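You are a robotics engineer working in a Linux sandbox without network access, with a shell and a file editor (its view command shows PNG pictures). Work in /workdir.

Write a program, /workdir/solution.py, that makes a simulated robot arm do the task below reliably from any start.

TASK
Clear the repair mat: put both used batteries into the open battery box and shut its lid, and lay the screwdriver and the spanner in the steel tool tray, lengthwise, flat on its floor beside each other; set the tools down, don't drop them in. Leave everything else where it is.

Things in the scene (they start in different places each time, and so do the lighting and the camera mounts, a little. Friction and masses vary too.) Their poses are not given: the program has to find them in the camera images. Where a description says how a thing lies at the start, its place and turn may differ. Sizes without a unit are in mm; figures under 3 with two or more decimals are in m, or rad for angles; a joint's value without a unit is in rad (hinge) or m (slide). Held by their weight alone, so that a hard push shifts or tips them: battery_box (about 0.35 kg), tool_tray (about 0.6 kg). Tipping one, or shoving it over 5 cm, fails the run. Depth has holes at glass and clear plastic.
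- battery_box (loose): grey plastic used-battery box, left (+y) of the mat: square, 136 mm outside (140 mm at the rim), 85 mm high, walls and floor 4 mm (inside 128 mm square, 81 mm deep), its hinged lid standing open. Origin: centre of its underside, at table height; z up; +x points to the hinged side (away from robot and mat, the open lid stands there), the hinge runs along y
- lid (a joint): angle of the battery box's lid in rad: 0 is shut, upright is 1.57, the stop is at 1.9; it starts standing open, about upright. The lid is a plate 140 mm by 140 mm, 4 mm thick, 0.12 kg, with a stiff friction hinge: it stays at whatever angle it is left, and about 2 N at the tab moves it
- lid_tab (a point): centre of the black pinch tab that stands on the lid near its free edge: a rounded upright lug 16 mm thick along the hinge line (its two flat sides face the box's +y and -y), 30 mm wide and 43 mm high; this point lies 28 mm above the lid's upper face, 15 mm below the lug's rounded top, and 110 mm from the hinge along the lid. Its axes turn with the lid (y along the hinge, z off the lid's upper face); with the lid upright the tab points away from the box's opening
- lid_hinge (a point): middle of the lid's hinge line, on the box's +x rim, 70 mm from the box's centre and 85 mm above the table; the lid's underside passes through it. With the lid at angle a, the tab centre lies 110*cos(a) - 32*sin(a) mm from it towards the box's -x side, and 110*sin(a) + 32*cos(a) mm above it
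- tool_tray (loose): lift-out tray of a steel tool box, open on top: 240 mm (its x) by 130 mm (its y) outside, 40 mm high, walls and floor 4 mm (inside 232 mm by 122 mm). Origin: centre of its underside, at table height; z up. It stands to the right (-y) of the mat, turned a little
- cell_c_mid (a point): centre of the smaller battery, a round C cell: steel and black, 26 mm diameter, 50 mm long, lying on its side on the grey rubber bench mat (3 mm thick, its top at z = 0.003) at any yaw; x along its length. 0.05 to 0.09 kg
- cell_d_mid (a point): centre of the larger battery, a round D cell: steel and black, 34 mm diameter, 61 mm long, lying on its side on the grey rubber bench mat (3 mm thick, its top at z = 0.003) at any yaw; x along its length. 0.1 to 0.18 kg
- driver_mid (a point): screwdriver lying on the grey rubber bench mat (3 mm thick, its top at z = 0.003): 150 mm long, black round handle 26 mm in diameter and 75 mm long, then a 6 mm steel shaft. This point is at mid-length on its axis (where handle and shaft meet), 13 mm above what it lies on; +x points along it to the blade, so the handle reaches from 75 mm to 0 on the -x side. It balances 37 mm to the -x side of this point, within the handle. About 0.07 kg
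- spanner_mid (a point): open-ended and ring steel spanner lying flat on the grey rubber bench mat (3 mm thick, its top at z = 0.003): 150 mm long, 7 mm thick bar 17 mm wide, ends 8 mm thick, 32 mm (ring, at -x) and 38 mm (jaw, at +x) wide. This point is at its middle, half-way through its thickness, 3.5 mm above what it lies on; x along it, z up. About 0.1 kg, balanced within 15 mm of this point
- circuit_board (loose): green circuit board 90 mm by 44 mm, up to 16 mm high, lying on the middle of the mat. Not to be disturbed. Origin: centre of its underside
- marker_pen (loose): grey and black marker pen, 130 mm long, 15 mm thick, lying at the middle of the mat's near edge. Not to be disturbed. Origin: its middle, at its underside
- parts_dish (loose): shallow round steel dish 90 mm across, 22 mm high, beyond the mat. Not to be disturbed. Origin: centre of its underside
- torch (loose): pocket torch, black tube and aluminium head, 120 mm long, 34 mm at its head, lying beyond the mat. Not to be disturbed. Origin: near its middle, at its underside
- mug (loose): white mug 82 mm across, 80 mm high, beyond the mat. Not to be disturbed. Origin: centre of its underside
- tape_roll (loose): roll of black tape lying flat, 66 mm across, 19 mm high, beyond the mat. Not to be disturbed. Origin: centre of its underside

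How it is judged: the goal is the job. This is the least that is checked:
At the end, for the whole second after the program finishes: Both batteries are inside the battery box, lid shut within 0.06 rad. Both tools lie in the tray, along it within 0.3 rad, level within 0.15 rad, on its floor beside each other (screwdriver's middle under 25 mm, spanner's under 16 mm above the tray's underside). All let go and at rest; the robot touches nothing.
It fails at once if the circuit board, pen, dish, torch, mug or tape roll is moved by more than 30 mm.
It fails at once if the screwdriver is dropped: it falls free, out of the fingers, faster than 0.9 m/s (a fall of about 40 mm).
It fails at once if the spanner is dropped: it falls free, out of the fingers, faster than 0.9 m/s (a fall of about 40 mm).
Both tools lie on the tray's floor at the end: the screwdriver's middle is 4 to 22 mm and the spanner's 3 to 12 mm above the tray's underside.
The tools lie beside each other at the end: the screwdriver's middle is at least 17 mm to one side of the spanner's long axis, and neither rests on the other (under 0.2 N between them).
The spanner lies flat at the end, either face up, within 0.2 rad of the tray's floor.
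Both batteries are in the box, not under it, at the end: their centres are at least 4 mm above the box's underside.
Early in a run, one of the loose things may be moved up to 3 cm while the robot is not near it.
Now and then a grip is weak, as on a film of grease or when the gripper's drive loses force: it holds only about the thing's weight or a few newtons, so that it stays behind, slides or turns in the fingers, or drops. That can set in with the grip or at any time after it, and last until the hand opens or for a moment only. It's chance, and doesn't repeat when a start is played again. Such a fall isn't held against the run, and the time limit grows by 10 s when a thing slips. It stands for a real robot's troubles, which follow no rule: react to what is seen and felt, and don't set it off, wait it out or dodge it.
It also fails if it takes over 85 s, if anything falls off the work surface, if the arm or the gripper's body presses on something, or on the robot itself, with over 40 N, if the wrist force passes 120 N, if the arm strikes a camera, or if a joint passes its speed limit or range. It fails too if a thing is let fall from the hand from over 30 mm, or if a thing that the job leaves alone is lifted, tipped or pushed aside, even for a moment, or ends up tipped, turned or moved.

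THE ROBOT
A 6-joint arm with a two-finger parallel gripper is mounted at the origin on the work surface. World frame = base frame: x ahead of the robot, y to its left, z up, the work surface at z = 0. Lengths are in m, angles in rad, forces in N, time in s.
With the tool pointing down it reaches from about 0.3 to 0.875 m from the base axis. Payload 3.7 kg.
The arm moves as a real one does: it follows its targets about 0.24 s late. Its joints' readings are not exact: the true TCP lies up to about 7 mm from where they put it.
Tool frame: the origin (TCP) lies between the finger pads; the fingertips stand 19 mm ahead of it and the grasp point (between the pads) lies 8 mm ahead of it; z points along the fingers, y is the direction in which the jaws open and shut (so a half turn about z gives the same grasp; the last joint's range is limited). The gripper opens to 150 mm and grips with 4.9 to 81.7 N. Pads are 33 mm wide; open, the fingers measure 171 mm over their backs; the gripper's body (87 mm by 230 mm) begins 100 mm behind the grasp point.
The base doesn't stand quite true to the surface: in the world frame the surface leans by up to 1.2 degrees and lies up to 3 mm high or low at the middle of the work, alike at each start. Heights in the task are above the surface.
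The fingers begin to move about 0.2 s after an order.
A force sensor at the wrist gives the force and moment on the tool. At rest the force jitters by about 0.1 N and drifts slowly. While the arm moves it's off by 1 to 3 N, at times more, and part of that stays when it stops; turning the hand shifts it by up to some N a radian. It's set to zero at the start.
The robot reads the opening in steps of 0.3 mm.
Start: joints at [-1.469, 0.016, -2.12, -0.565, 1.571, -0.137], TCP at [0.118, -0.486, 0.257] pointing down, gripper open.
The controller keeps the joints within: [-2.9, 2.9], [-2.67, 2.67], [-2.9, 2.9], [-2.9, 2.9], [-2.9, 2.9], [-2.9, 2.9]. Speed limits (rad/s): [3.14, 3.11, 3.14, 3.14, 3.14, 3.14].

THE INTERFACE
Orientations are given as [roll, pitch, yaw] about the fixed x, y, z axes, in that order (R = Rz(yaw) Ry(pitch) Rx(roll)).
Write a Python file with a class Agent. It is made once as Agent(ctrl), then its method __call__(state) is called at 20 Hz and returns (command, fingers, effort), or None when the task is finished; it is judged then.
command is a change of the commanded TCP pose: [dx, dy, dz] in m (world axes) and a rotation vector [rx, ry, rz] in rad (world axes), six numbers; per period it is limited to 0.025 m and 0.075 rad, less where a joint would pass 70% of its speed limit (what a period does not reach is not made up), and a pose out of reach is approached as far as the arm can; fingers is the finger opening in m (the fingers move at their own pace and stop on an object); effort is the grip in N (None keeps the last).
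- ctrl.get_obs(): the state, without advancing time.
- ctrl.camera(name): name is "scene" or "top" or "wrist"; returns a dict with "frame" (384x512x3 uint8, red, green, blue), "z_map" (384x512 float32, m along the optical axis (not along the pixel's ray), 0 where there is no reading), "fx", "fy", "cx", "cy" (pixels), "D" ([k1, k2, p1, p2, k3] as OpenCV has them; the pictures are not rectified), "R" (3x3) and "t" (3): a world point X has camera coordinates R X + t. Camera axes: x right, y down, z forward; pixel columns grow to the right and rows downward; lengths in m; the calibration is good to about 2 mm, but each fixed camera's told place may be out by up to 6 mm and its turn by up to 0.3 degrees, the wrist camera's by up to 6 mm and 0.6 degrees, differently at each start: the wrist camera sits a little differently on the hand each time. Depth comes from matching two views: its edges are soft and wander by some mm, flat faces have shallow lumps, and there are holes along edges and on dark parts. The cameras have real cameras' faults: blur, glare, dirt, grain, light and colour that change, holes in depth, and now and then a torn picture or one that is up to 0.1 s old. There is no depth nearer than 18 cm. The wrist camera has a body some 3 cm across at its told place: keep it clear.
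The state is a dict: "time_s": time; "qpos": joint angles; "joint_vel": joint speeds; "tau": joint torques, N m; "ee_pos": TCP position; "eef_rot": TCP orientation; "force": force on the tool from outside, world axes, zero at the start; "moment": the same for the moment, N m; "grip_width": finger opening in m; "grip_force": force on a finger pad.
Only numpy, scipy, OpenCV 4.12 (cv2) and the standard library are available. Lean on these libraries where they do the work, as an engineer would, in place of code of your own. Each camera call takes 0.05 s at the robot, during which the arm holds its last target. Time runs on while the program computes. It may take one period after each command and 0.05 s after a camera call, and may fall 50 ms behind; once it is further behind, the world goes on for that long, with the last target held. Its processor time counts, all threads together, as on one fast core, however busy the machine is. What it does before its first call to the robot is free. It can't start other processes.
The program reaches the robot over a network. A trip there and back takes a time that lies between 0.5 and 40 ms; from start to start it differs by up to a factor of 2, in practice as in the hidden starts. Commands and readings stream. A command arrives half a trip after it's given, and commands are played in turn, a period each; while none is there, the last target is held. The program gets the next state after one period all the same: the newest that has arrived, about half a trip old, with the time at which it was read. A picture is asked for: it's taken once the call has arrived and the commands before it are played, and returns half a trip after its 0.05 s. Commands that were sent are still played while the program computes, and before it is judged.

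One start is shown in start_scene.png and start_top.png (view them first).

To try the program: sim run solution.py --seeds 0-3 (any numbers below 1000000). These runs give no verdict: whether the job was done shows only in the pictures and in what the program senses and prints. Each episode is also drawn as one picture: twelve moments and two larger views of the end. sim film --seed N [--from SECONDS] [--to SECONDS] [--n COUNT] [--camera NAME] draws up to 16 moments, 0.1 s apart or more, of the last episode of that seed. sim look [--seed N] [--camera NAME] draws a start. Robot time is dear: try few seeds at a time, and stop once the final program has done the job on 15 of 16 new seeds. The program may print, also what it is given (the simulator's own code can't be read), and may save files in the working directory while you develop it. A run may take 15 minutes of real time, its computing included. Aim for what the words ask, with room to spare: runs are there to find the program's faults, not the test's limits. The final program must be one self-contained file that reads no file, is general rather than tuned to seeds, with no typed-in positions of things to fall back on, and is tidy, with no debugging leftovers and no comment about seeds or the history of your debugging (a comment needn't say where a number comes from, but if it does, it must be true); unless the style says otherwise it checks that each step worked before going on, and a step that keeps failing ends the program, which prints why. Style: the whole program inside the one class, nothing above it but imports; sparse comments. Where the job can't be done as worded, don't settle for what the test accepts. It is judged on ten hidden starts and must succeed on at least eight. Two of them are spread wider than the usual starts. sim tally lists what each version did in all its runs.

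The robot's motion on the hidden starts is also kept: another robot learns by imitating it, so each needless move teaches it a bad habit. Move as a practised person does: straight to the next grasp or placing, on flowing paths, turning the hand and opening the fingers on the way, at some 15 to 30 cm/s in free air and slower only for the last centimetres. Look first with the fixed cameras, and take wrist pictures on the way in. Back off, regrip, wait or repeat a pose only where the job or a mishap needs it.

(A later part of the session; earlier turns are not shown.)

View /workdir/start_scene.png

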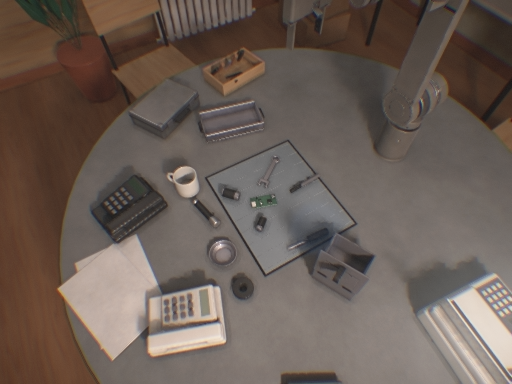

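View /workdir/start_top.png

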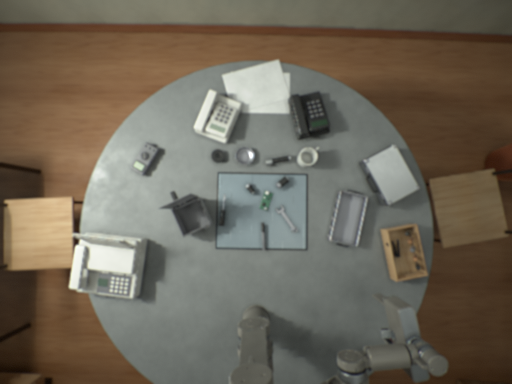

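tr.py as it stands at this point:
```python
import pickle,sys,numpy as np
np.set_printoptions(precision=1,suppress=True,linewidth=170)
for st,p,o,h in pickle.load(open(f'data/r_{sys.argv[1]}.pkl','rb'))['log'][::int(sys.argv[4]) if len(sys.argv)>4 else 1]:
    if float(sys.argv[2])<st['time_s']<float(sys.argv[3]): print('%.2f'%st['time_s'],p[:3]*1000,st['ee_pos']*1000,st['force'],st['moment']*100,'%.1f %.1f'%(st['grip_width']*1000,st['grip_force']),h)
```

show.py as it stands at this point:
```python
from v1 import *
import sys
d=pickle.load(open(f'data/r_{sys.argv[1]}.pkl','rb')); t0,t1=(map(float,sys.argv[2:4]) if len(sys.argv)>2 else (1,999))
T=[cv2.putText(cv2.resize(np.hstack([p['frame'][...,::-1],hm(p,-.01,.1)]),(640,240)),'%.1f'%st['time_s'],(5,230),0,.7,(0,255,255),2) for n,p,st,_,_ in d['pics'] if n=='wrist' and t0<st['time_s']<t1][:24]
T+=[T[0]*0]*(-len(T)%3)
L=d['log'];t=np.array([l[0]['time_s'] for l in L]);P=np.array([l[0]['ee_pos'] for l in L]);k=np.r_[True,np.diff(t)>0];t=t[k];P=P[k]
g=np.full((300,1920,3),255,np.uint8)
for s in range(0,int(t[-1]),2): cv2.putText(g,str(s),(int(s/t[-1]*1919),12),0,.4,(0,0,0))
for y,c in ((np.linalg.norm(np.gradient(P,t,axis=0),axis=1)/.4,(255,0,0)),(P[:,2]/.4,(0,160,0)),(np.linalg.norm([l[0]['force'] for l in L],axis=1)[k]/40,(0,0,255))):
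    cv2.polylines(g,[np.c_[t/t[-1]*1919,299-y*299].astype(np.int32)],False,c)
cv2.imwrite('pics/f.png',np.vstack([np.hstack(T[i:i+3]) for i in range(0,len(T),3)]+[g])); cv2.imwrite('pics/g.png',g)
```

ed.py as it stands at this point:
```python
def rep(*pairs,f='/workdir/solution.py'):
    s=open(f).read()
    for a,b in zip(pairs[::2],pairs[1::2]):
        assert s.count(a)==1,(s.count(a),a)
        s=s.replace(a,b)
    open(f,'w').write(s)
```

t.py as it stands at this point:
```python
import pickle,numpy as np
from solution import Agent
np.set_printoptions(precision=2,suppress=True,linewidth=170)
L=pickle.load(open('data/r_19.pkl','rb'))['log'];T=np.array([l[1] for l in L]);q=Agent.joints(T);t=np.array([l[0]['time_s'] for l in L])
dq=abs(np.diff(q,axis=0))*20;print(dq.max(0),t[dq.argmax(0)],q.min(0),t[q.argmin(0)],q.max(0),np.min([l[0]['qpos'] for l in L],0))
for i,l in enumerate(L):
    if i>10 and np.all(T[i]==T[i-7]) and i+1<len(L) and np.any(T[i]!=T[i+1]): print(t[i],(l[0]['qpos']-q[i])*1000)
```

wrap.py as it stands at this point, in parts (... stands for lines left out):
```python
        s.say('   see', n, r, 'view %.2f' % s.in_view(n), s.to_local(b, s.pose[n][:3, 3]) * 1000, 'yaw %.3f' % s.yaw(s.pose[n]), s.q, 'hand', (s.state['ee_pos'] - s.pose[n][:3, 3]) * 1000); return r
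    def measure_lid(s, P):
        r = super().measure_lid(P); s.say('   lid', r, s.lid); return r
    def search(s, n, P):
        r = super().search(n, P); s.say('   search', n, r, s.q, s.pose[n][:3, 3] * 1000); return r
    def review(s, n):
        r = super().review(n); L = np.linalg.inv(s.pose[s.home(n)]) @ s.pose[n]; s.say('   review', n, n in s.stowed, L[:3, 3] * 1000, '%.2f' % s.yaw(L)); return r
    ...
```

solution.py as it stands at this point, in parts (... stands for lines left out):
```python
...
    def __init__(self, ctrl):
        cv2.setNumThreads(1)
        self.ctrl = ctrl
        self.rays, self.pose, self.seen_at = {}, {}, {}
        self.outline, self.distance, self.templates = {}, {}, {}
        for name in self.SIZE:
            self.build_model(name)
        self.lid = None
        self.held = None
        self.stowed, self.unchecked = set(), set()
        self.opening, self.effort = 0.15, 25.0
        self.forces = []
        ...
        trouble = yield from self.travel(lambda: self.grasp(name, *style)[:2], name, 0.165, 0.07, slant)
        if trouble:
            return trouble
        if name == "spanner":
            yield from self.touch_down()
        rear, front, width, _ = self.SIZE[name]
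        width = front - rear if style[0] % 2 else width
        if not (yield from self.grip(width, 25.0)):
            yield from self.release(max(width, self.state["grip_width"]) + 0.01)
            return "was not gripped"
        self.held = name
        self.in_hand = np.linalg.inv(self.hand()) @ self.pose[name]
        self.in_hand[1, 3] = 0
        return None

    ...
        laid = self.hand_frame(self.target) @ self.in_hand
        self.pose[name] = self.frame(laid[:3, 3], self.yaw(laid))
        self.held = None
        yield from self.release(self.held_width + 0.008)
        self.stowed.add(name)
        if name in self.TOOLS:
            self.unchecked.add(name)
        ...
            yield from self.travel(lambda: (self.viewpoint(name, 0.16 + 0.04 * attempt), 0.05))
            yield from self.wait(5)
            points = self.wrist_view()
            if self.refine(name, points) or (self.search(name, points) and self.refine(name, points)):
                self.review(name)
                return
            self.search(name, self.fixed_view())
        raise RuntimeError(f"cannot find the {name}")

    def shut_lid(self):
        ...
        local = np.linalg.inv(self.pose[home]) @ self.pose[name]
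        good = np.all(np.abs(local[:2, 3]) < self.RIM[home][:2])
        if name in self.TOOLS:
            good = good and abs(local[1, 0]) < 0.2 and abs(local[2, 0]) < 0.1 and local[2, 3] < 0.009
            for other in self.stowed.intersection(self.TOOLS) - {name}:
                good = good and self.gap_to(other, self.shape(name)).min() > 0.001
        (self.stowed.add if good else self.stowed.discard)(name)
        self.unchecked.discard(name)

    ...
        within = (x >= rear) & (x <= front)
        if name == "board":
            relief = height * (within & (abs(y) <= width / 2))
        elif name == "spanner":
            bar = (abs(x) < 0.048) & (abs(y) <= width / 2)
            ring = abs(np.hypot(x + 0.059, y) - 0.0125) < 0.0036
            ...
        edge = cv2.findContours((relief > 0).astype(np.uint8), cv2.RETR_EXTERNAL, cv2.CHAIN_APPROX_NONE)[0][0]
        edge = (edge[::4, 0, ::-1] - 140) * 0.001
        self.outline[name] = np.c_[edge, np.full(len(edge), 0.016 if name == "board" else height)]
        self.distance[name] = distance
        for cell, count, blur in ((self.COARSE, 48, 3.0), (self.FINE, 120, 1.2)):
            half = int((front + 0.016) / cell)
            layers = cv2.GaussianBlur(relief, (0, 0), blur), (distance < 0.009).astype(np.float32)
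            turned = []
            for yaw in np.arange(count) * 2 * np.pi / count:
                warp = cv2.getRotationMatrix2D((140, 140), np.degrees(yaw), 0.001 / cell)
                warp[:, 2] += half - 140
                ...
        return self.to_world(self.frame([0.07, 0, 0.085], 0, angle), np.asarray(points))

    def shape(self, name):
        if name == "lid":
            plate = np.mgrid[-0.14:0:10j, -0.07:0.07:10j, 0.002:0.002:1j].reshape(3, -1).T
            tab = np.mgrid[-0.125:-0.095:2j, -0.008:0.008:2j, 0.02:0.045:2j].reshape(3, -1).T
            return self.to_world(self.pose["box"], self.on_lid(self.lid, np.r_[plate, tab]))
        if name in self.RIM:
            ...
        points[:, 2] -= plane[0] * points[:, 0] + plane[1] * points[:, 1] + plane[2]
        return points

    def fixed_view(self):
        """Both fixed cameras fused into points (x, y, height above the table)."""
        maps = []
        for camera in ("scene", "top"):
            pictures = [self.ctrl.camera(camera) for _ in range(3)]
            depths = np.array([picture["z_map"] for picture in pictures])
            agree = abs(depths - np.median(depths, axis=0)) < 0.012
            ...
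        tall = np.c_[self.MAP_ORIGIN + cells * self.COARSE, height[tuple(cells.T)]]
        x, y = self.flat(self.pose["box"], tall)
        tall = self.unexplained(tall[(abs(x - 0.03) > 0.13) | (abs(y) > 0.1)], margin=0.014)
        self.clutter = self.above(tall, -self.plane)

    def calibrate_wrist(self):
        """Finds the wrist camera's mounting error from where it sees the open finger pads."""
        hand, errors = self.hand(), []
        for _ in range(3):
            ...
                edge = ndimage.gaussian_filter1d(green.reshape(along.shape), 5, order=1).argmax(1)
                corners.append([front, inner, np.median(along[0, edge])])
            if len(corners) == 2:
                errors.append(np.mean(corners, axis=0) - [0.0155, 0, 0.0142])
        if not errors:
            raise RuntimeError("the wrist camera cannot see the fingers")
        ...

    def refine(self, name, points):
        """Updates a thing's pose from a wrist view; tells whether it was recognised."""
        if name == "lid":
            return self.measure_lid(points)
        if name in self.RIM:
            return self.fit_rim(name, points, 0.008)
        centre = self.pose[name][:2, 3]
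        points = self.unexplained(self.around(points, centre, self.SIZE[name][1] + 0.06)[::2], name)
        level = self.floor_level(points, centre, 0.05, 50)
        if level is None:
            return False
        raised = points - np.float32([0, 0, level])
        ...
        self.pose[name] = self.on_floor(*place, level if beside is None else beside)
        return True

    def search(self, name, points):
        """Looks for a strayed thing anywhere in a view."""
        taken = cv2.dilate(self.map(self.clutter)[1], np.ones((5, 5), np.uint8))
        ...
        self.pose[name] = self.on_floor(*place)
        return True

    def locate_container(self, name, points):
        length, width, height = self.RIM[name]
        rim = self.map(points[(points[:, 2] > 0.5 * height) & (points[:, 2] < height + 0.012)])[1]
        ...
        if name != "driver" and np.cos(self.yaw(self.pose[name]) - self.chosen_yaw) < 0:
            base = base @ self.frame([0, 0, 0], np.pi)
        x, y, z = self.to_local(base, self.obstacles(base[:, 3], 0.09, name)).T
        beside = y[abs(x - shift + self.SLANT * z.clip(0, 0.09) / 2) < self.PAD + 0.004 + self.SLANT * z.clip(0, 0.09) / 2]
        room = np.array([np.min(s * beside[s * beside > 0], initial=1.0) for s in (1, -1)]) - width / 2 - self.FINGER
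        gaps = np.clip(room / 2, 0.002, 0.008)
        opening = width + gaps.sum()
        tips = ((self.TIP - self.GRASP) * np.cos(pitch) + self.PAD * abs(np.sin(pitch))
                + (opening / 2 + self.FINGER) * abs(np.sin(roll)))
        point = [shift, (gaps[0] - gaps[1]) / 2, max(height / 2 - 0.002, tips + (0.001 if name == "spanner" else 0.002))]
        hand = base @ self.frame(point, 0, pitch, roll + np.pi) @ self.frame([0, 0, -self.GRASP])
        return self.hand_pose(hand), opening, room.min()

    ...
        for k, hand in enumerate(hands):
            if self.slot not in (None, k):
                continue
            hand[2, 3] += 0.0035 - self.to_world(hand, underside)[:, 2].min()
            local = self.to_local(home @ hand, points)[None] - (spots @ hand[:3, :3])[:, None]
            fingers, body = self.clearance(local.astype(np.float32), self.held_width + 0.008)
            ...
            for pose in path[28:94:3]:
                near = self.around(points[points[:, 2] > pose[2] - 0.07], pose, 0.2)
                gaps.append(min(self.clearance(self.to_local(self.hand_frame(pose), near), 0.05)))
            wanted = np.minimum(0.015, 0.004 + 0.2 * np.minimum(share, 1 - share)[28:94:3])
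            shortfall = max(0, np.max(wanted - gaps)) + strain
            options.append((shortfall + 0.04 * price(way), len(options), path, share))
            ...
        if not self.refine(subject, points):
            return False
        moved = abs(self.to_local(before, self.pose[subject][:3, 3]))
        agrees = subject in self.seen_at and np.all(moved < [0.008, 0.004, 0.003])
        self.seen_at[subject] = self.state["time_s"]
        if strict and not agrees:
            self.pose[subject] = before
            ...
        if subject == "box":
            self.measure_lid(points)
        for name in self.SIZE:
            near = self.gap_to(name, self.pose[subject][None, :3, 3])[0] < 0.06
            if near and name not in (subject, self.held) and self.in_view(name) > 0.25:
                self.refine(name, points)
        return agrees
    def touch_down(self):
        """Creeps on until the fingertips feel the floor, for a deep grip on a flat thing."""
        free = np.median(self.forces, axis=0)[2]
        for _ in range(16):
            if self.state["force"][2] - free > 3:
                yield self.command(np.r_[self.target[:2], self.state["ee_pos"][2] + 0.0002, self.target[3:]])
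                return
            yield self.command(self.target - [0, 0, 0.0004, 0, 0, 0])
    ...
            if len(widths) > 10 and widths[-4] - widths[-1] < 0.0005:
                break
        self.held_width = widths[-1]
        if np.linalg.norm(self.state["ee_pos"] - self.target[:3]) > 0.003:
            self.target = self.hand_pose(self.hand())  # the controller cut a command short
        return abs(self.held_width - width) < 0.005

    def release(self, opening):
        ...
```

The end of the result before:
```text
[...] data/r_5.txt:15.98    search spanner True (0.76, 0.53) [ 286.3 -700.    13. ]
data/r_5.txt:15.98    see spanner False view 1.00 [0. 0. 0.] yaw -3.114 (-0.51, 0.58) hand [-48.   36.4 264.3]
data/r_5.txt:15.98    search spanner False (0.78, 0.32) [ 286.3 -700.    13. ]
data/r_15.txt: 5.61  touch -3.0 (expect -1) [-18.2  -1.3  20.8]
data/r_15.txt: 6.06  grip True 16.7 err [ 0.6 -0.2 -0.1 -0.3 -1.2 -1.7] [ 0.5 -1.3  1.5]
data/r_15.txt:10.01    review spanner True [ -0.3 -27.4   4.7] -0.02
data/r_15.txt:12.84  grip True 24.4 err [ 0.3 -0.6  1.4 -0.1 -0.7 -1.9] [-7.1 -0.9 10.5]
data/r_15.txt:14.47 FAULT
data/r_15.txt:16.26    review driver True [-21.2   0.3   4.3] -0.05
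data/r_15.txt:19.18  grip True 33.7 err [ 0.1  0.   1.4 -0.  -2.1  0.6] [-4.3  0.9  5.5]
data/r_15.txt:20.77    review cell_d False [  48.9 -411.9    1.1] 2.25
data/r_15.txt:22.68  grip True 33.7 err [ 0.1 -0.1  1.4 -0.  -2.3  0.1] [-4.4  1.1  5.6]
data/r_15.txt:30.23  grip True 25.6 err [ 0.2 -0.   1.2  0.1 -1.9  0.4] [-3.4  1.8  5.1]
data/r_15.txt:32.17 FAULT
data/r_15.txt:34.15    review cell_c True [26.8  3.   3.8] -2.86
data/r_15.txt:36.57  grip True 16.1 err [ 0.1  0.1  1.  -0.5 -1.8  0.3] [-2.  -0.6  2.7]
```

```bash
cd /workdir; python3 tr.py 8 4.9 6.0; python3 tr.py 5 5.7 6.5;python3 tr.py 5 7.2 8.2; python3 show.py 5 8 10; cp pics/f.png pics/a.png; python3 show.py 15 14 40;python3 -c "
import cv2,numpy as np
cv2.imwrite('pics/f.png',np.vstack([cv2.imread('pics/a.png')[:240],cv2.imread('pics/f.png')]))"
```

View /workdir/pics/f.png

```text
4.91 [ 540.4 -104.    22.4] [ 540.4 -104.1   25.8] [ 1.9 -0.   0.3] [ 2.4 -1.3 -2.1] 33.1 0.0 None
4.96 [ 540.4 -104.    22. ] [ 540.4 -104.1   25.3] [1.3 0.4 0.1] [ 2.4 -1.7 -2.2] 33.1 0.0 None
5.01 [ 540.4 -104.    21.6] [ 540.4 -104.2   24.8] [ 1.4 -0.2 -0.1] [ 2.3 -1.6 -2. ] 33.1 0.0 None
5.06 [ 540.4 -104.    21.2] [ 540.4 -104.2   24.3] [ 1.5 -0.1  0.1] [ 3.  -1.  -2.3] 33.1 0.0 None
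5.11 [ 540.4 -104.    20.8] [ 540.4 -104.2   23.8] [ 1.3  0.  -0. ] [ 2.9 -1.4 -2.5] 33.1 0.0 None
5.16 [ 540.4 -104.    20.4] [ 540.4 -104.2   23.3] [ 1.9 -0.3  0.1] [ 2.6 -1.5 -2. ] 33.1 0.0 None
5.21 [ 540.4 -104.    20. ] [ 540.4 -104.2   22.9] [ 1.2 -0.3  1. ] [ 6.2  3.7 -2.1] 33.1 0.7 None
5.26 [ 540.4 -104.    20. ] [ 540.5 -104.2   22.7] [-11.3   3.4  18. ] [113.1 313.8  19.6] 33.1 8.9 None
5.31 [ 540.4 -104.    20. ] [ 540.6 -104.2   22.7] [-16.2   4.6  24.4] [152.7 432.2  21.9] 33.1 12.1 None
5.36 [ 540.4 -104.    20. ] [ 540.6 -104.2   22.7] [-19.8   5.2  29.7] [179.3 517.2  20.4] 33.1 14.8 None
5.41 [ 540.4 -104.    20. ] [ 540.6 -104.2   22.6] [-23.2   6.5  35.6] [205.3 607.4  17.1] 33.1 17.7 None
5.46 [ 540.4 -104.    20. ] [ 540.6 -104.2   22.6] [-25.3   7.2  38.9] [219.9 659.1  14.2] 33.1 19.3 None
5.51 [ 540.4 -104.    20. ] [ 540.7 -104.1   22.6] [-21.4  11.   36.5] [309.8 567.1  38.4] 32.5 18.3 None
5.56 [ 540.4 -104.    20. ] [ 541.6 -103.7   22.7] [ 0.5  4.8 10.6] [130.6  21.2  -4. ] 27.1 5.2 None
5.61 [ 540.4 -104.    20. ] [ 542.4 -103.9   22.7] [ 1.2  3.5 13.1] [109.8  18.7  -5.8] 19.4 6.5 None
5.66 [ 540.4 -104.    20. ] [ 542.6 -104.2   22.7] [-8.8  7.  25.9] [173.5 260.1  -9.6] 16.7 38.9 None
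5.71 [ 542.6 -104.2   24.9] [ 542.6 -104.2   22.7] [-9.   7.2 25.5] [183.6 269.4  -9.9] 16.7 38.8 spanner
5.76 [ 542.6 -104.2   29.4] [ 542.6 -104.2   22.7] [-9.1  7.1 25.7] [184.7 269.6  -9.4] 16.7 38.8 spanner
5.81 [ 542.6 -104.2   36.2] [ 542.6 -104.2   22.7] [-8.9  7.2 25.8] [184.9 269.8  -9.7] 16.7 38.8 spanner
5.86 [ 542.6 -104.2   45.2] [ 542.6 -104.2   22.7] [-8.3  7.  24.2] [179.9 253.8  -9.3] 16.7 38.5 spanner
5.91 [ 542.4 -104.6   56.4] [ 542.4 -104.3   22.8] [5.6 0.8 3.5] [  30.9 -103.3   -7. ] 16.7 26.2 spanner
5.96 [ 541.7 -106.9   69.7] [ 541.3 -104.4   23. ] [ 1.7 -0.3 -1.8] [ 1.8 -2.5 -1.8] 16.7 25.0 spanner
5.74 [617.6  92.6  17. ] [617.8  92.5  20.1] [ 0.9  0.1 -0.2] [ 0.7 -3.8 -0.6] 33.1 0.0 None
5.79 [617.6  92.6  16.6] [617.7  92.5  19.6] [ 1.  -0.3  0.2] [ 1.  -3.5 -0.6] 33.1 0.0 None
5.84 [617.6  92.6  16.2] [617.7  92.5  19.1] [ 0.8 -0.2  0.3] [ 0.1 -3.8 -0.4] 33.1 0.0 None
5.89 [617.6  92.6  19. ] [617.7  92.5  18.8] [-6.5 -0.6 10.7] [ -8.7 178.   -1.2] 33.1 5.3 None
5.94 [617.6  92.6  19. ] [617.7  92.5  18.7] [-11.3  -0.7  16.9] [-16.8 304.6  -1.9] 33.1 8.5 None
5.99 [617.6  92.6  19. ] [617.7  92.5  18.7] [-12.7  -1.   19.2] [-18.1 346.7  -1.9] 33.1 9.6 None
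6.04 [617.6  92.6  19. ] [617.7  92.5  18.7] [-11.6  -1.1  18.6] [-16.1 323.6  -1.3] 33.1 9.3 None
6.09 [617.6  92.6  19. ] [617.7  92.5  18.7] [-11.8  -0.8  18.5] [-16.3 323.4  -0.5] 33.1 9.3 None
6.14 [617.6  92.6  19. ] [617.7  92.5  18.7] [-10.7  -0.6  16.3] [-14.6 297.1  -0.5] 33.1 8.1 None
6.19 [617.6  92.6  19. ] [617.8  92.5  18.8] [-0.9  0.5  6.5] [25.7 60.2 -3.5] 31.9 3.1 None
6.24 [617.6  92.6  19. ] [617.8  92.7  18.8] [-0.9  0.9  6.1] [25.7 38.2 -4.1] 25.9 3.2 None
6.29 [617.6  92.6  19. ] [617.8  92.7  18.8] [-0.1  0.6  5.4] [18.4 21.4 -4.8] 18.2 2.9 None
6.34 [617.6  92.6  19. ] [617.8  92.7  18.8] [-0.4  0.1  6.2] [ 6.4 30.   0.3] 16.7 28.4 None
6.39 [617.6  92.6  21.2] [617.8  92.7  18.8] [-0.4  0.1  6.1] [ 4.9 28.1  1.4] 16.7 28.4 spanner
6.44 [617.6  92.6  25.7] [617.8  92.7  18.8] [-0.2  0.   6. ] [ 5.  28.1  0. ] 16.7 28.4 spanner
6.49 [617.6  92.6  32.5] [617.8  92.7  18.8] [1.7 0.  3.6] [  7.5 -24.4   1.4] 16.7 28.1 spanner
7.24 [529.1 -37.3 125. ] [581.6  35.1 116.9] [ 1.2 -0.3  1. ] [ 2.4 -6.5 -1. ] 16.7 25.0 spanner
7.29 [521.1 -49.1 125. ] [573.3  23.5 119.8] [ 0.7 -1.   0.2] [ 2.9 -0.6 -0.6] 16.7 25.0 spanner
7.34 [513.2 -60.8 125. ] [565.1  11.7 121.9] [-1.1  0.4  0.7] [ 1.5 -1.5 -0.8] 16.7 25.0 spanner
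7.39 [505.3 -72.4 125. ] [556.9  -0.3 123.3] [ 2.4 -3.4 -0.5] [ 0.  -1.  -0.5] 16.7 25.0 spanner
7.44 [497.4 -83.9 125. ] [548.6 -12.3 124.1] [ 0.8 -1.1  0.4] [ 0.8 -0.6 -0.1] 16.7 25.0 spanner
7.49 [489.6 -95.5 125. ] [540.4 -24.2 124.7] [ 2.8  0.3 -0.7] [ 0.8 -1.5 -0.6] 16.7 25.0 spanner
7.54 [ 481.7 -107.1  125. ] [532.3 -36.1 125. ] [-1.5 -1.5  1.1] [ 1.   0.5 -0.8] 17.9 0.0 spanner
7.59 [ 473.8 -118.7  125. ] [524.3 -47.9 125.4] [ 0.9 -1.4 -0.3] [ 1.1  0.  -0.2] 19.7 0.0 spanner
7.64 [ 465.9 -130.3  125. ] [516.4 -59.6 125.6] [ 0.3 -0.9 -0.2] [ 0.8  0.  -0.1] 20.3 0.0 spanner
7.69 [ 457.9 -142.   125. ] [508.4 -71.3 125.7] [-0.9 -0.3 -0.4] [ 0.  -0.4 -0.3] 19.4 0.0 spanner
7.74 [ 449.9 -153.8  125. ] [500.5 -82.9 125.7] [ 0.2  0.4 -1.3] [ 1.2 -1.5 -0.4] 13.4 0.0 spanner
7.79 [ 441.7 -165.8  125. ] [492.5 -94.5 125.8] [0.6 0.1 1.6] [0.9 1.1 0.1] 6.0 0.0 None
7.84 [ 434.8 -175.9  125. ] [ 484.6 -106.1  125.8] [-1.3 -1.3 -0.7] [ 0.3 -0.1 -0. ] 2.1 0.0 None
7.89 [ 429.2 -184.1  125. ] [ 476.7 -117.7  125.8] [ 2.4 -0.1 -0.7] [1.3 0.5 0.4] 0.6 0.0 None
7.94 [ 425.  -190.3  125. ] [ 468.8 -129.4  125.8] [ 2.  -0.3 -1.5] [-0.1  0.9  0.1] 0.6 0.0 None
7.99 [ 422.4 -194.2  125. ] [ 460.9 -140.9  125.8] [ 1.  -0.2 -0.8] [-2.1  1.5  0.4] 0.6 0.0 None
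8.04 [ 422.3 -194.4  125. ] [ 453.3 -151.9  125.8] [ 1.2  1.9 -0.8] [-3.9  3.4  1.2] 0.6 0.0 None
8.09 [ 422.3 -194.3  127.2] [ 446.2 -162.1  125.8] [ 0.5 -1.9  0.4] [-4.8  4.   2.1] 0.6 0.0 None
8.14 [ 422.4 -193.6  131.7] [ 440.  -171.   125.8] [ 0.9 -1.7 -0.9] [-7.4  5.4  0.8] 0.6 0.0 None
8.19 [ 422.8 -191.4  138. ] [ 434.8 -178.2  125.8] [ 0.1 -1.  -0.8] [-8.8  6.6  1.2] 0.6 0.0 None
```

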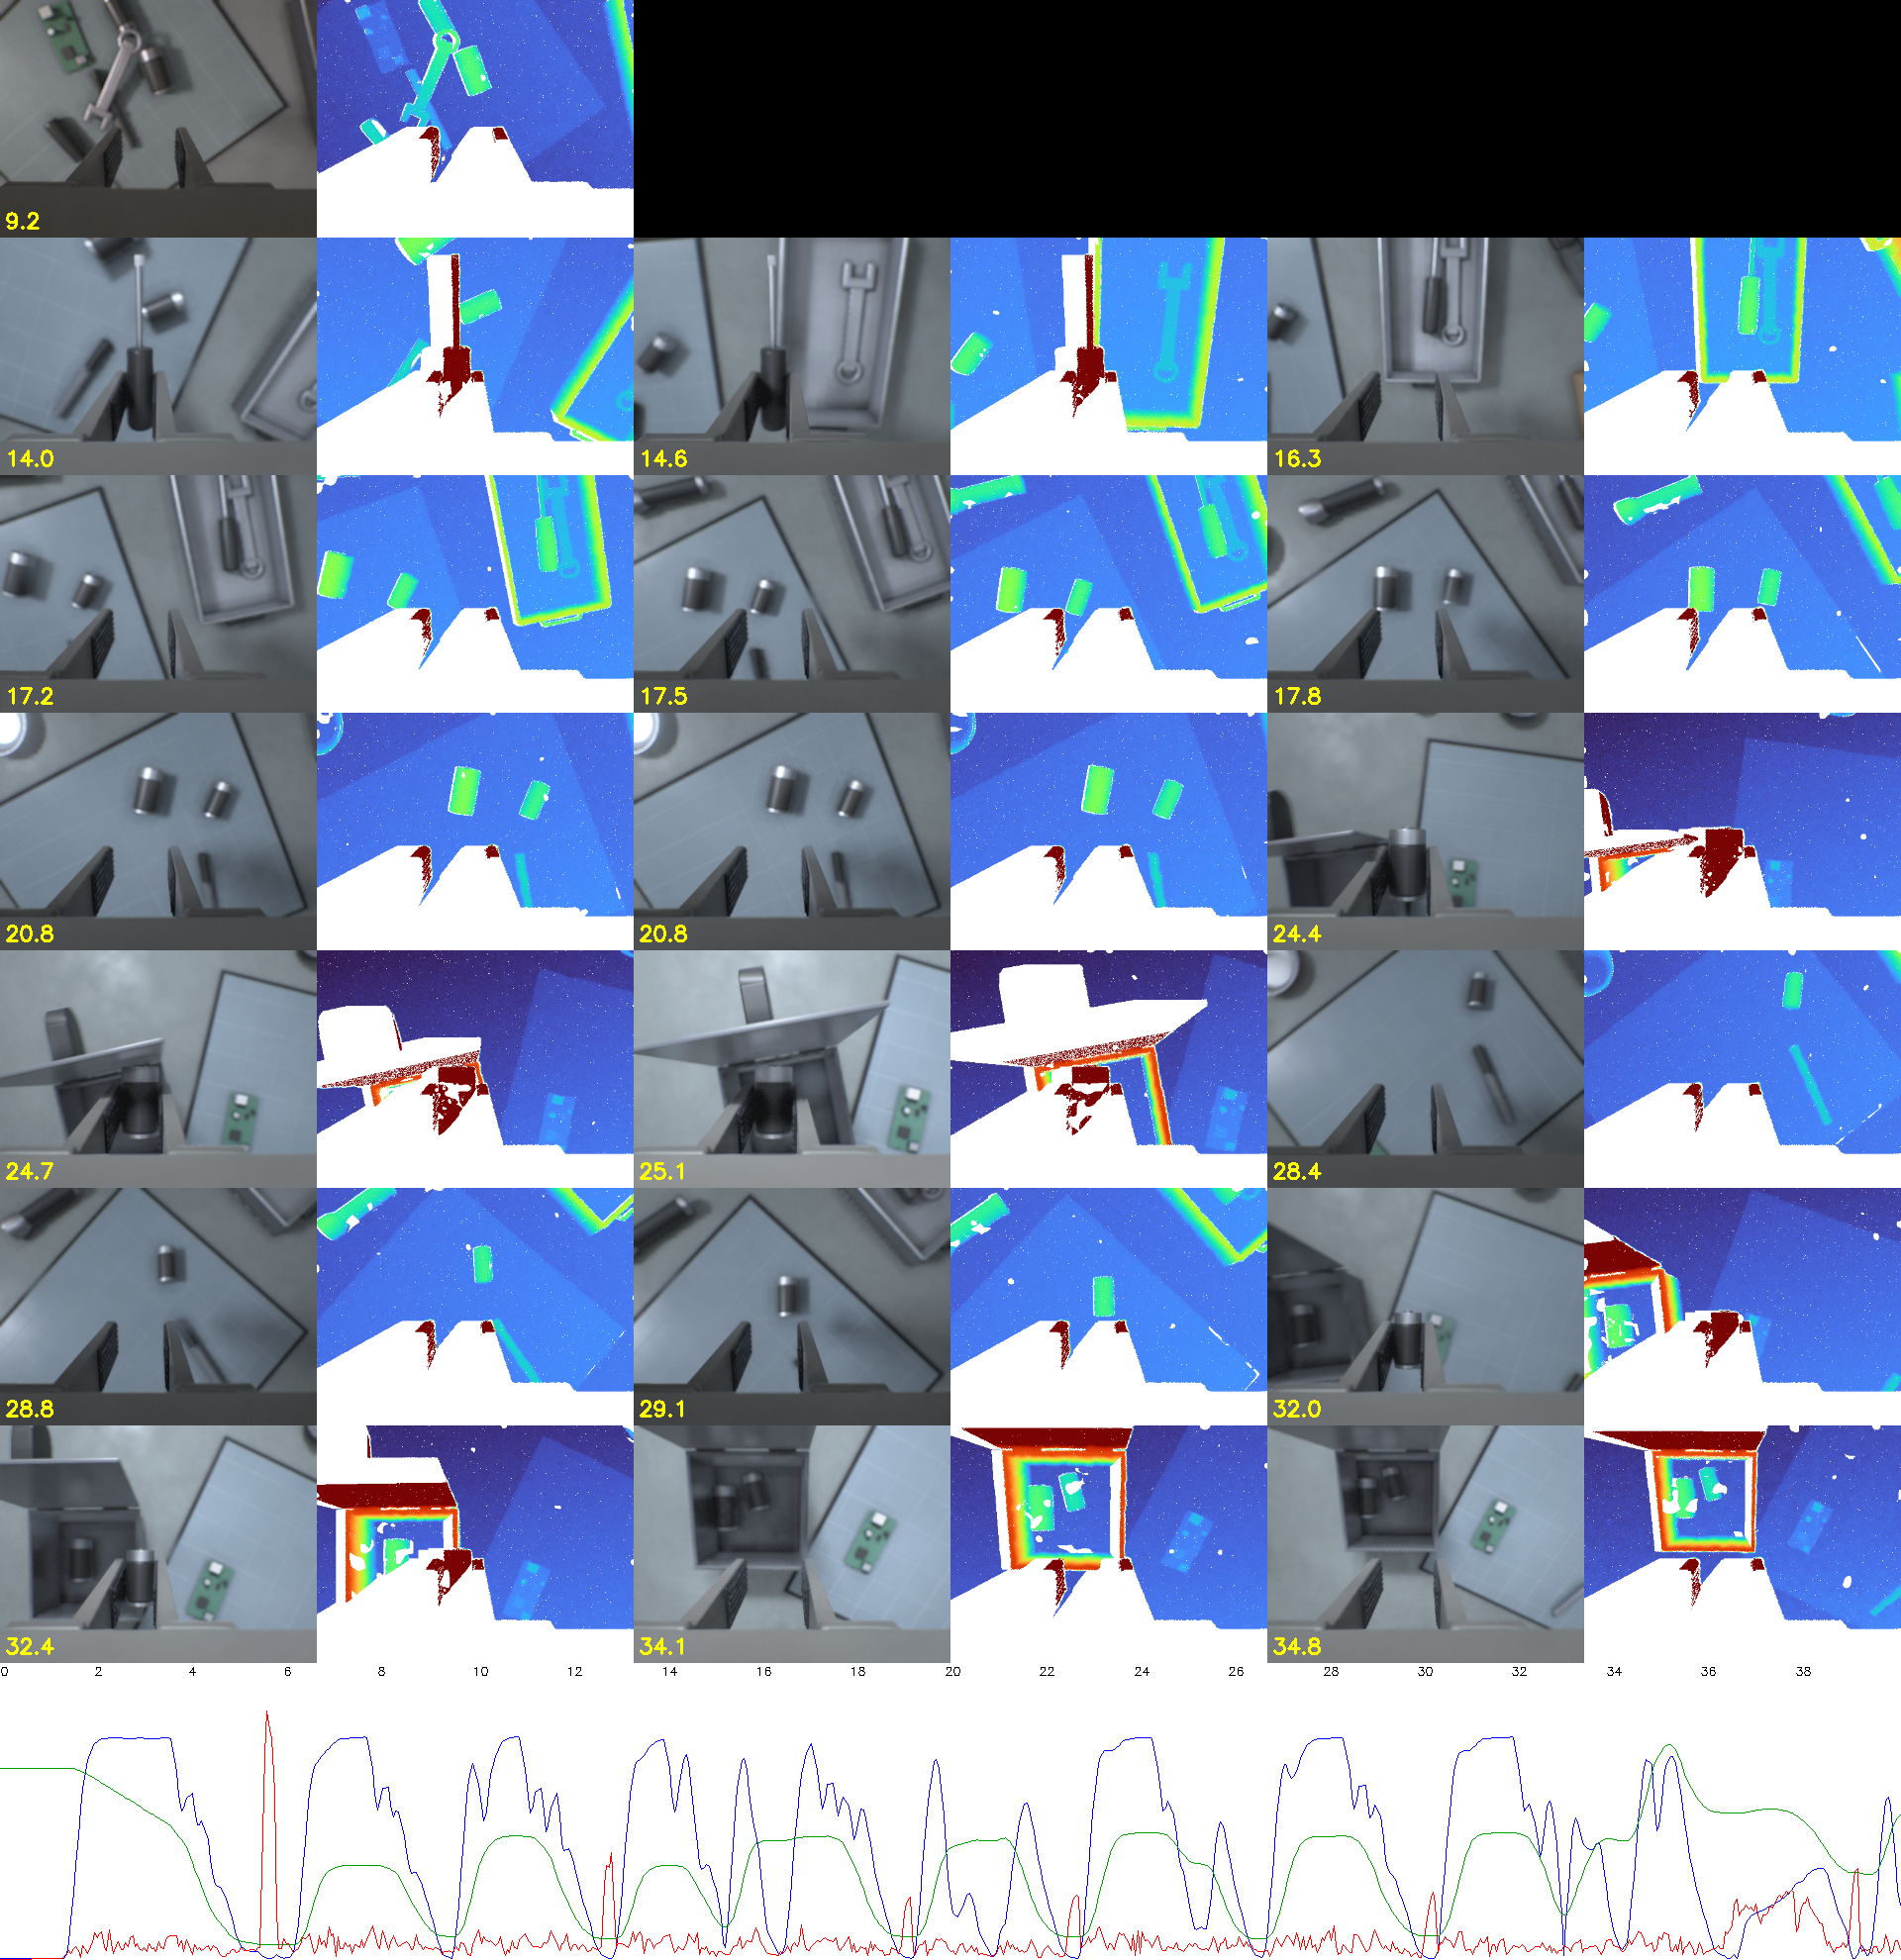

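```bash
cd /workdir; python3 - <<'E'
from ed import rep
s=open('solution.py').read()
a=s.index('    def search(');b=s.index('    def locate_container(')
s=s[:a]+'''    def newcomers(self, name, points):
        """Points that neither the other things nor the table as first seen account for, as heights above it."""
        cells = ((points[:, :2] - self.MAP_ORIGIN) / self.COARSE).T
        bare = ndimage.map_coordinates(self.bare, cells, order=0, cval=1)
        keep = (bare < 1) & (points[:, 2] < 0.1)
        for other in self.pose.keys() - {name}:
            top = self.above(self.shape(other), self.plane)[:, 2].max()
            keep &= (self.gap_to(other, points) > 0.006) | (points[:, 2] > top + 0.004)
        return points[keep], points[keep, 2] - bare[keep]

    def spot(self, name):
        """Looks for a strayed thing anywhere on the table, with the fixed cameras."""
        points, heights = self.newcomers(name, self.fixed_view())
        points[:, 2] = heights.clip(None, self.SIZE[name][3] + 0.002)
        half = np.array(self.MAP_SHAPE) * self.COARSE / 2
        place, quality, seen = self.match(name, points, self.MAP_ORIGIN + half, half, self.COARSE)
        if quality > 0.5 and seen > 0.4:
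            self.pose[name] = self.on_floor(*place)

    def search(self, name, points, radius):
        """Finds a fallen thing in a wrist view, also where it lies aslant on something else."""
        rear, front, _, top = self.SIZE[name]
        centre = self.pose[name][:2, 3]
        points, heights = self.newcomers(name, self.around(points, centre, radius + front))
        seeds = self.around(points[heights > 0.6 * top], centre, radius)
        if len(seeds) < 50:
            return False
        origin, size = centre - radius - front, int(2 * (radius + front) / self.FINE)
        height, known = self.smooth(*self.grid(points, origin, (size, size), self.FINE), 0.5)
        height[known == 0] = np.nan
        surface, margin = self.samples[name]

        def read(fits, model):
            x, y, yaw, lift, pitch = fits.T[..., None]
            along = model[:, 0] * np.cos(pitch) + model[:, 2] * np.sin(pitch)
            u = x + along * np.cos(yaw) - model[:, 1] * np.sin(yaw) - origin[0]
            v = y + along * np.sin(yaw) + model[:, 1] * np.cos(yaw) - origin[1]
            i, j = (np.clip(w / self.FINE + 0.5, 0, size - 1).astype(int) for w in (u, v))
            return height[i, j] - (lift + model[:, 2] * np.cos(pitch) - model[:, 0] * np.sin(pitch))

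        def score(fits, tolerance):
            on = np.nan_to_num(np.exp(-(read(fits, surface) / tolerance) ** 2), nan=0.45).mean(1)
            return on - 0.5 * (read(fits, margin) > 0).mean(1) - 50 * (-0.004 - fits[:, 3]).clip(0)

        seeds, yaws = seeds[::1 + len(seeds) // 300], np.arange(40) * np.pi / 20
        fits = np.c_[np.repeat(seeds[:, :2], 40, 0), np.tile(yaws, len(seeds)), np.zeros((40 * len(seeds), 2))]
        back, ahead = np.nan_to_num(read(fits, np.array([[rear / 2, 0, 0], [-rear / 2, 0, 0]]))).T
        fits[:, 3], fits[:, 4] = (back + ahead) / 2 - top, np.arctan((ahead - back) / rear).clip(-0.7, 0.7)
        random = np.random.default_rng(0)
        for spread in np.geomspace(1, 0.08, 9):
            best = fits[np.argsort(-score(fits, 0.003 + 0.002 * spread))[:25]]
            jitter = random.normal(size=(600, 5)) * [0.004, 0.004, 0.08, 0.0015, 0.04]
            fits = np.r_[best, np.repeat(best, 24, 0) + spread * jitter]
        if score(best[:1], 0.004)[0] < 0.62:
            return False
        x, y, yaw, lift, pitch = best[0]
        self.pose[name] = self.on_floor(x, y, yaw, lift) @ self.frame([0, 0, 0], 0, pitch)
        self.propped.add(name)
        if lift < 0.0065 and abs(pitch) * front < 0.004 and self.fit_flat(name, points):
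            self.propped.discard(name)
        return True

'''+s[b:]
open('solution.py','w').write(s)
rep('0.0155, 0, 0.0142','0.0155, 0, 0.0163',
'''        """Points that neither the other things nor the table as first seen account for, as heights above it."""''','''        """Points that no other thing accounts for, and their heights above the bare table."""''',
'''            return self.fit_rim(name, points, 0.008)
''','''            return self.fit_rim(name, points, 0.008)
        return self.search(name, points, 0.02) if name in self.propped else self.fit_flat(name, points)

    def fit_flat(self, name, points):
''',
'''        if name == "lid":
            return self.measure_lid(points)
''','',
'''            if self.refine(name, points) or (self.search(name, points) and self.refine(name, points)):
                self.review(name)
                return
            self.search(name, self.fixed_view())
''','''            for other in self.pose:
                if other != name and self.in_view(other) > 0.5:
                    self.refine(other, points)
            if self.search(name, points, 0.22):
                self.review(name)
                return
            self.spot(name)
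''',
'self.stowed, self.unchecked = set(), set()','self.stowed, self.unchecked, self.propped, self.sighted = set(), set(), set(), set()',
'self.rays, self.pose, self.seen_at = {}, {}, {}','self.rays, self.pose = {}, {}',
'self.outline, self.distance, self.templates = {}, {}, {}','self.outline, self.distance, self.samples, self.templates = {}, {}, {}, {}',
'subject in self.seen_at','subject in self.sighted','self.seen_at[subject] = self.state["time_s"]','self.sighted.add(subject)',
'''        self.distance[name] = distance
''','''        self.distance[name] = distance
        inner = ndimage.binary_erosion(relief > 0, iterations=2 if name == "spanner" else 4) | (y == 0) & (relief > 0)
        surface = np.dstack([x, y, relief])[inner]
        margin = np.dstack([x, y, np.full_like(x, 0.55 * height)])[abs(distance - 0.005) < 0.0006]
        self.samples[name] = [p[np.linspace(0, len(p) - 1, n).astype(int)] for p, n in ((surface, 80), (margin, 50))]
''',
'''        self.clutter = self.above(tall, -self.plane)
''','''        self.clutter = self.above(tall, -self.plane)
        self.bare = self.smooth(*self.map(self.unexplained(points[points[:, 2] < 0.012], margin=0.012)), 5.0)[0]
        self.bare[cv2.dilate(self.map(tall)[1], np.ones((5, 5), np.uint8)) > 0] = 1
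''',
'''        if name == "spanner":
            yield from self.touch''','''        if name == "spanner" and name not in self.propped:
            yield from self.touch''',
'''        self.held = name
''','''        self.held = name
        self.propped.discard(name)
''',
'''            good = good and abs(local[1, 0]) < 0.2 and abs(local[2, 0]) < 0.1 and local[2, 3] < 0.009
            for other in self.stowed.intersection(self.TOOLS) - {name}:
                good = good and self.gap_to(other, self.shape(name)).min() > 0.001
''','''            good = good and abs(local[1, 0]) < 0.22 and name not in self.propped
            if self.stowed.union([name]).issuperset(self.TOOLS):
                middle = self.to_world(self.pose["driver"], np.array([0.0375, 0, 0]))
                good = good and abs(self.to_local(self.pose["spanner"], middle)[1]) > 0.021
''',
'''        beside = y[abs(x - shift + self.SLANT * z.clip(0, 0.09) / 2) < self.PAD + 0.004 + self.SLANT * z.clip(0, 0.09) / 2]
''','''        sweep = self.SLANT * z.clip(0, 0.09) / 2
        beside = y[(z > 0.003) & (abs(x - shift + sweep) < self.PAD + 0.004 + sweep)]
''',
'''        point = [shift, (gaps[0] - gaps[1]) / 2, max(height / 2 - 0.002, tips + (0.001 if name == "spanner" else 0.002))]
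''','''        tips += 0.0005 if name == "spanner" else 0.0025
        point = [shift, (gaps[0] - gaps[1]) / 2, max(height / 2 - 0.002, tips)]
''','hand[2, 3] += 0.0035','hand[2, 3] += 0.004',
'''        if np.linalg.norm(self.state["ee_pos"] - self.target[:3]) > 0.003:
            self.target = self.hand_pose(self.hand())  # the controller cut a command short
''','','for _ in range(16):','for _ in range(18):','self.state["ee_pos"][2] + 0.0002','self.state["ee_pos"][2] + 0.0005',
'def fixed_view(self):','def fixed_view(self, frames=3):','[self.ctrl.camera(camera) for _ in range(3)]','[self.ctrl.camera(camera) for _ in range(frames)]',
'''        yield from self.release(self.held_width + 0.008)
''','''        self.opening = self.held_width + 0.008
        if "box" not in self.sighted:
            # While the fingers open, see whether the box and its tall lid still stand where they did.
            yield from self.wait(1)
            self.fit_rim("box", self.fixed_view(1), 0.02)
        yield from self.release(self.opening)
''','[0] < 0.06\n','[0] < 0.08\n','np.minimum(0.015, 0.004','np.minimum(0.025, 0.004')
rep('''    def search(s, n, P):
        r = super().search(n, P); s.say('   search', n, r, s.q, s.pose[n][:3, 3] * 1000); return r''','''    def search(s, n, P, k):
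        r = super().search(n, P, k); s.say('   search', n, r, s.pose[n][:3, 3] * 1000, 'pitch %.2f' % s.pose[n][2, 0], s.propped); return r
    def spot(s, n):
        super().spot(n); s.say('   spot', n, s.q, s.pose[n][:3, 3] * 1000)''',f='wrap.py')
E
cat > t.py <<'E'
import pickle,numpy as np,time,cv2,sys
from solution import Agent
np.set_printoptions(precision=1,suppress=True,linewidth=150)
class C:
    def camera(s,n): return s.q.pop(0)[1]
ims=[]
for arg in sys.argv[1:]:
    seed,t0,name=arg.split(',')
    d=pickle.load(open(f'data/r_{seed}.pkl','rb'));c=C();c.q=list(d['pics']);a=Agent(c);a.state=d['pics'][0][2];a.survey()
    p=min((p for p in d['pics'] if p[0]=='wrist'),key=lambda p:abs(p[2]['time_s']-float(t0)));c.q=[p];a.state=p[2];a.pose=dict(p[3]);P=a.wrist_view()
    for o in a.pose:
        if o!=name and a.in_view(o)>.5: b=a.pose[o];print('  ',o,a.refine(o,P),(a.pose[o]-b)[:3,3]*1000)
    t=time.process_time();print(arg,a.search(name,P,.22),a.pose[name][:3,3]*1000,a.pose[name][2,0],a.propped,time.process_time()-t)
    t=time.process_time();print(a.refine(name,P),a.pose[name][:3,3]*1000,a.pose[name][2,0],time.process_time()-t)
    im=cv2.resize(p[1]['frame'][...,::-1],None,fx=1.5,fy=1.5)
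    for n in a.SIZE:
        u,v,_=a.project(a.to_local(a.hand(),a.shape(n))+a.mount_error)
        for x,y in zip(u,v):
            if 0<x<512 and 0<y<384: cv2.circle(im,(int(x*1.5),int(y*1.5)),1,(0,0,255) if n==name else (0,255,0),-1)
    ims.append(im)
ims+=[im*0]*(len(ims)%2)
cv2.imwrite('pics/f.png',np.vstack([np.hstack(ims[i:i+2]) for i in range(0,len(ims),2)]))
E
OPENBLAS_NUM_THREADS=1 python3 t.py 5,9.19,spanner 15,16.26,driver 15,20.77,cell_d 15,34.15,cell_c 4,6.87,spanner 4,17.92,driver; grep -E "^2[2-6]" data/r_15.txt
```

View /workdir/pics/f.png

```text
   cell_d True [ 15.3 -21.6  -2.2]
   cell_c True [-0.6  4.2 -2.8]
   pen False [0. 0. 0.]
   board True [-3.3  2.1 -2.5]
5,9.19,spanner True [519.7 -52.6  21.2] -0.12051751409362724 {'spanner'} 0.07734072999999997
True [519.6 -53.   21.5] -0.1197451887157352 0.04651166799999995
   spanner False [0. 0. 0.]
15,16.26,driver True [ 556.5 -382.     8. ] -0.012630834327513708 set() 0.11198600299999972
True [ 556.5 -381.8    8.1] -0.012655168717716988 0.0287182210000001
   cell_c True [-2.7  0.3 -5.1]
15,20.77,cell_d True [609.7 -76.9   2.1] 0.009473510356972347 set() 0.07985992000000008
True [609.8 -76.9   2. ] 0.009453850205790178 0.010335124000000029
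   box True [ 0.8  1.3 -2.7]
   cell_d True [-10.8  16.   -2.8]
   board True [ 0.3  0.  -4.4]
15,34.15,cell_c True [441.7 309.4  -2.4] 0.024320141748168014 set() 0.09695110799999984
True [441.5 309.4  -2.4] 0.024318271466977903 0.007726862999999806
   cell_d True [ 0.5  7.4 -2.7]
   driver True [ 4.   1.3 -3.6]
   pen True [-4.5  1.  -2.3]
4,6.87,spanner True [476.5  50.8   1.2] 0.005876963792870256 set() 0.17295892599999974
True [476.5  51.2   1.2] 0.005856814011798785 0.07908891099999948
   pen True [ 5.   1.1 -1.2]
4,17.92,driver True [402.3 -87.5   4. ] 0.0025242734555728594 set() 0.1165257740000003
True [402.1 -86.8   3.9] 0.0024865041146945677 0.030090561000000626
22.23  end None [ 608.5  -75.7   28.6 -640.  -240.5  -10.9] open 50.0
22.68  grip True 33.7 err [ 0.1 -0.1  1.4 -0.  -2.3  0.1] [-4.4  1.1  5.6]
22.68 travel ('box', 0.17, 0.1) [ 445.9  330.4   27.2  274.4 -239.9  -13.5]
24.38    see box True view 0.00 [-29.9 -21.4  -0.8] yaw 0.284  hand [ 72.7 -83.4 172.4]
24.38    lid True 1.6098898204819863
24.72    see box True view 0.20 [-4.7 18.8 -0.5] yaw 0.452  hand [ 49.7 -25.3 169.3]
24.72    lid True 1.5690352229044136
25.05    see box True view 0.35 [ 1.   0.2 -1.3] yaw 0.474  hand [ 19.5  16.3 145. ]
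25.05    lid True 1.5775993062609914
26.28  end None [ 409.6  317.4   25.4  475.1 -225.5   -4.3] open 0.0
26.58  release err [ 0.3 -0.1  1.8 -0.1 -1.7 -0.1] [-1.2 -0.6  0.1] [array([ 0. , 24. , 29.5])]
26.58 travel ('cell_c', 0.165, 0.07, 0.455) [ 557.3 -161.1   32.6 -907.3 -258.3  -14.8]
```

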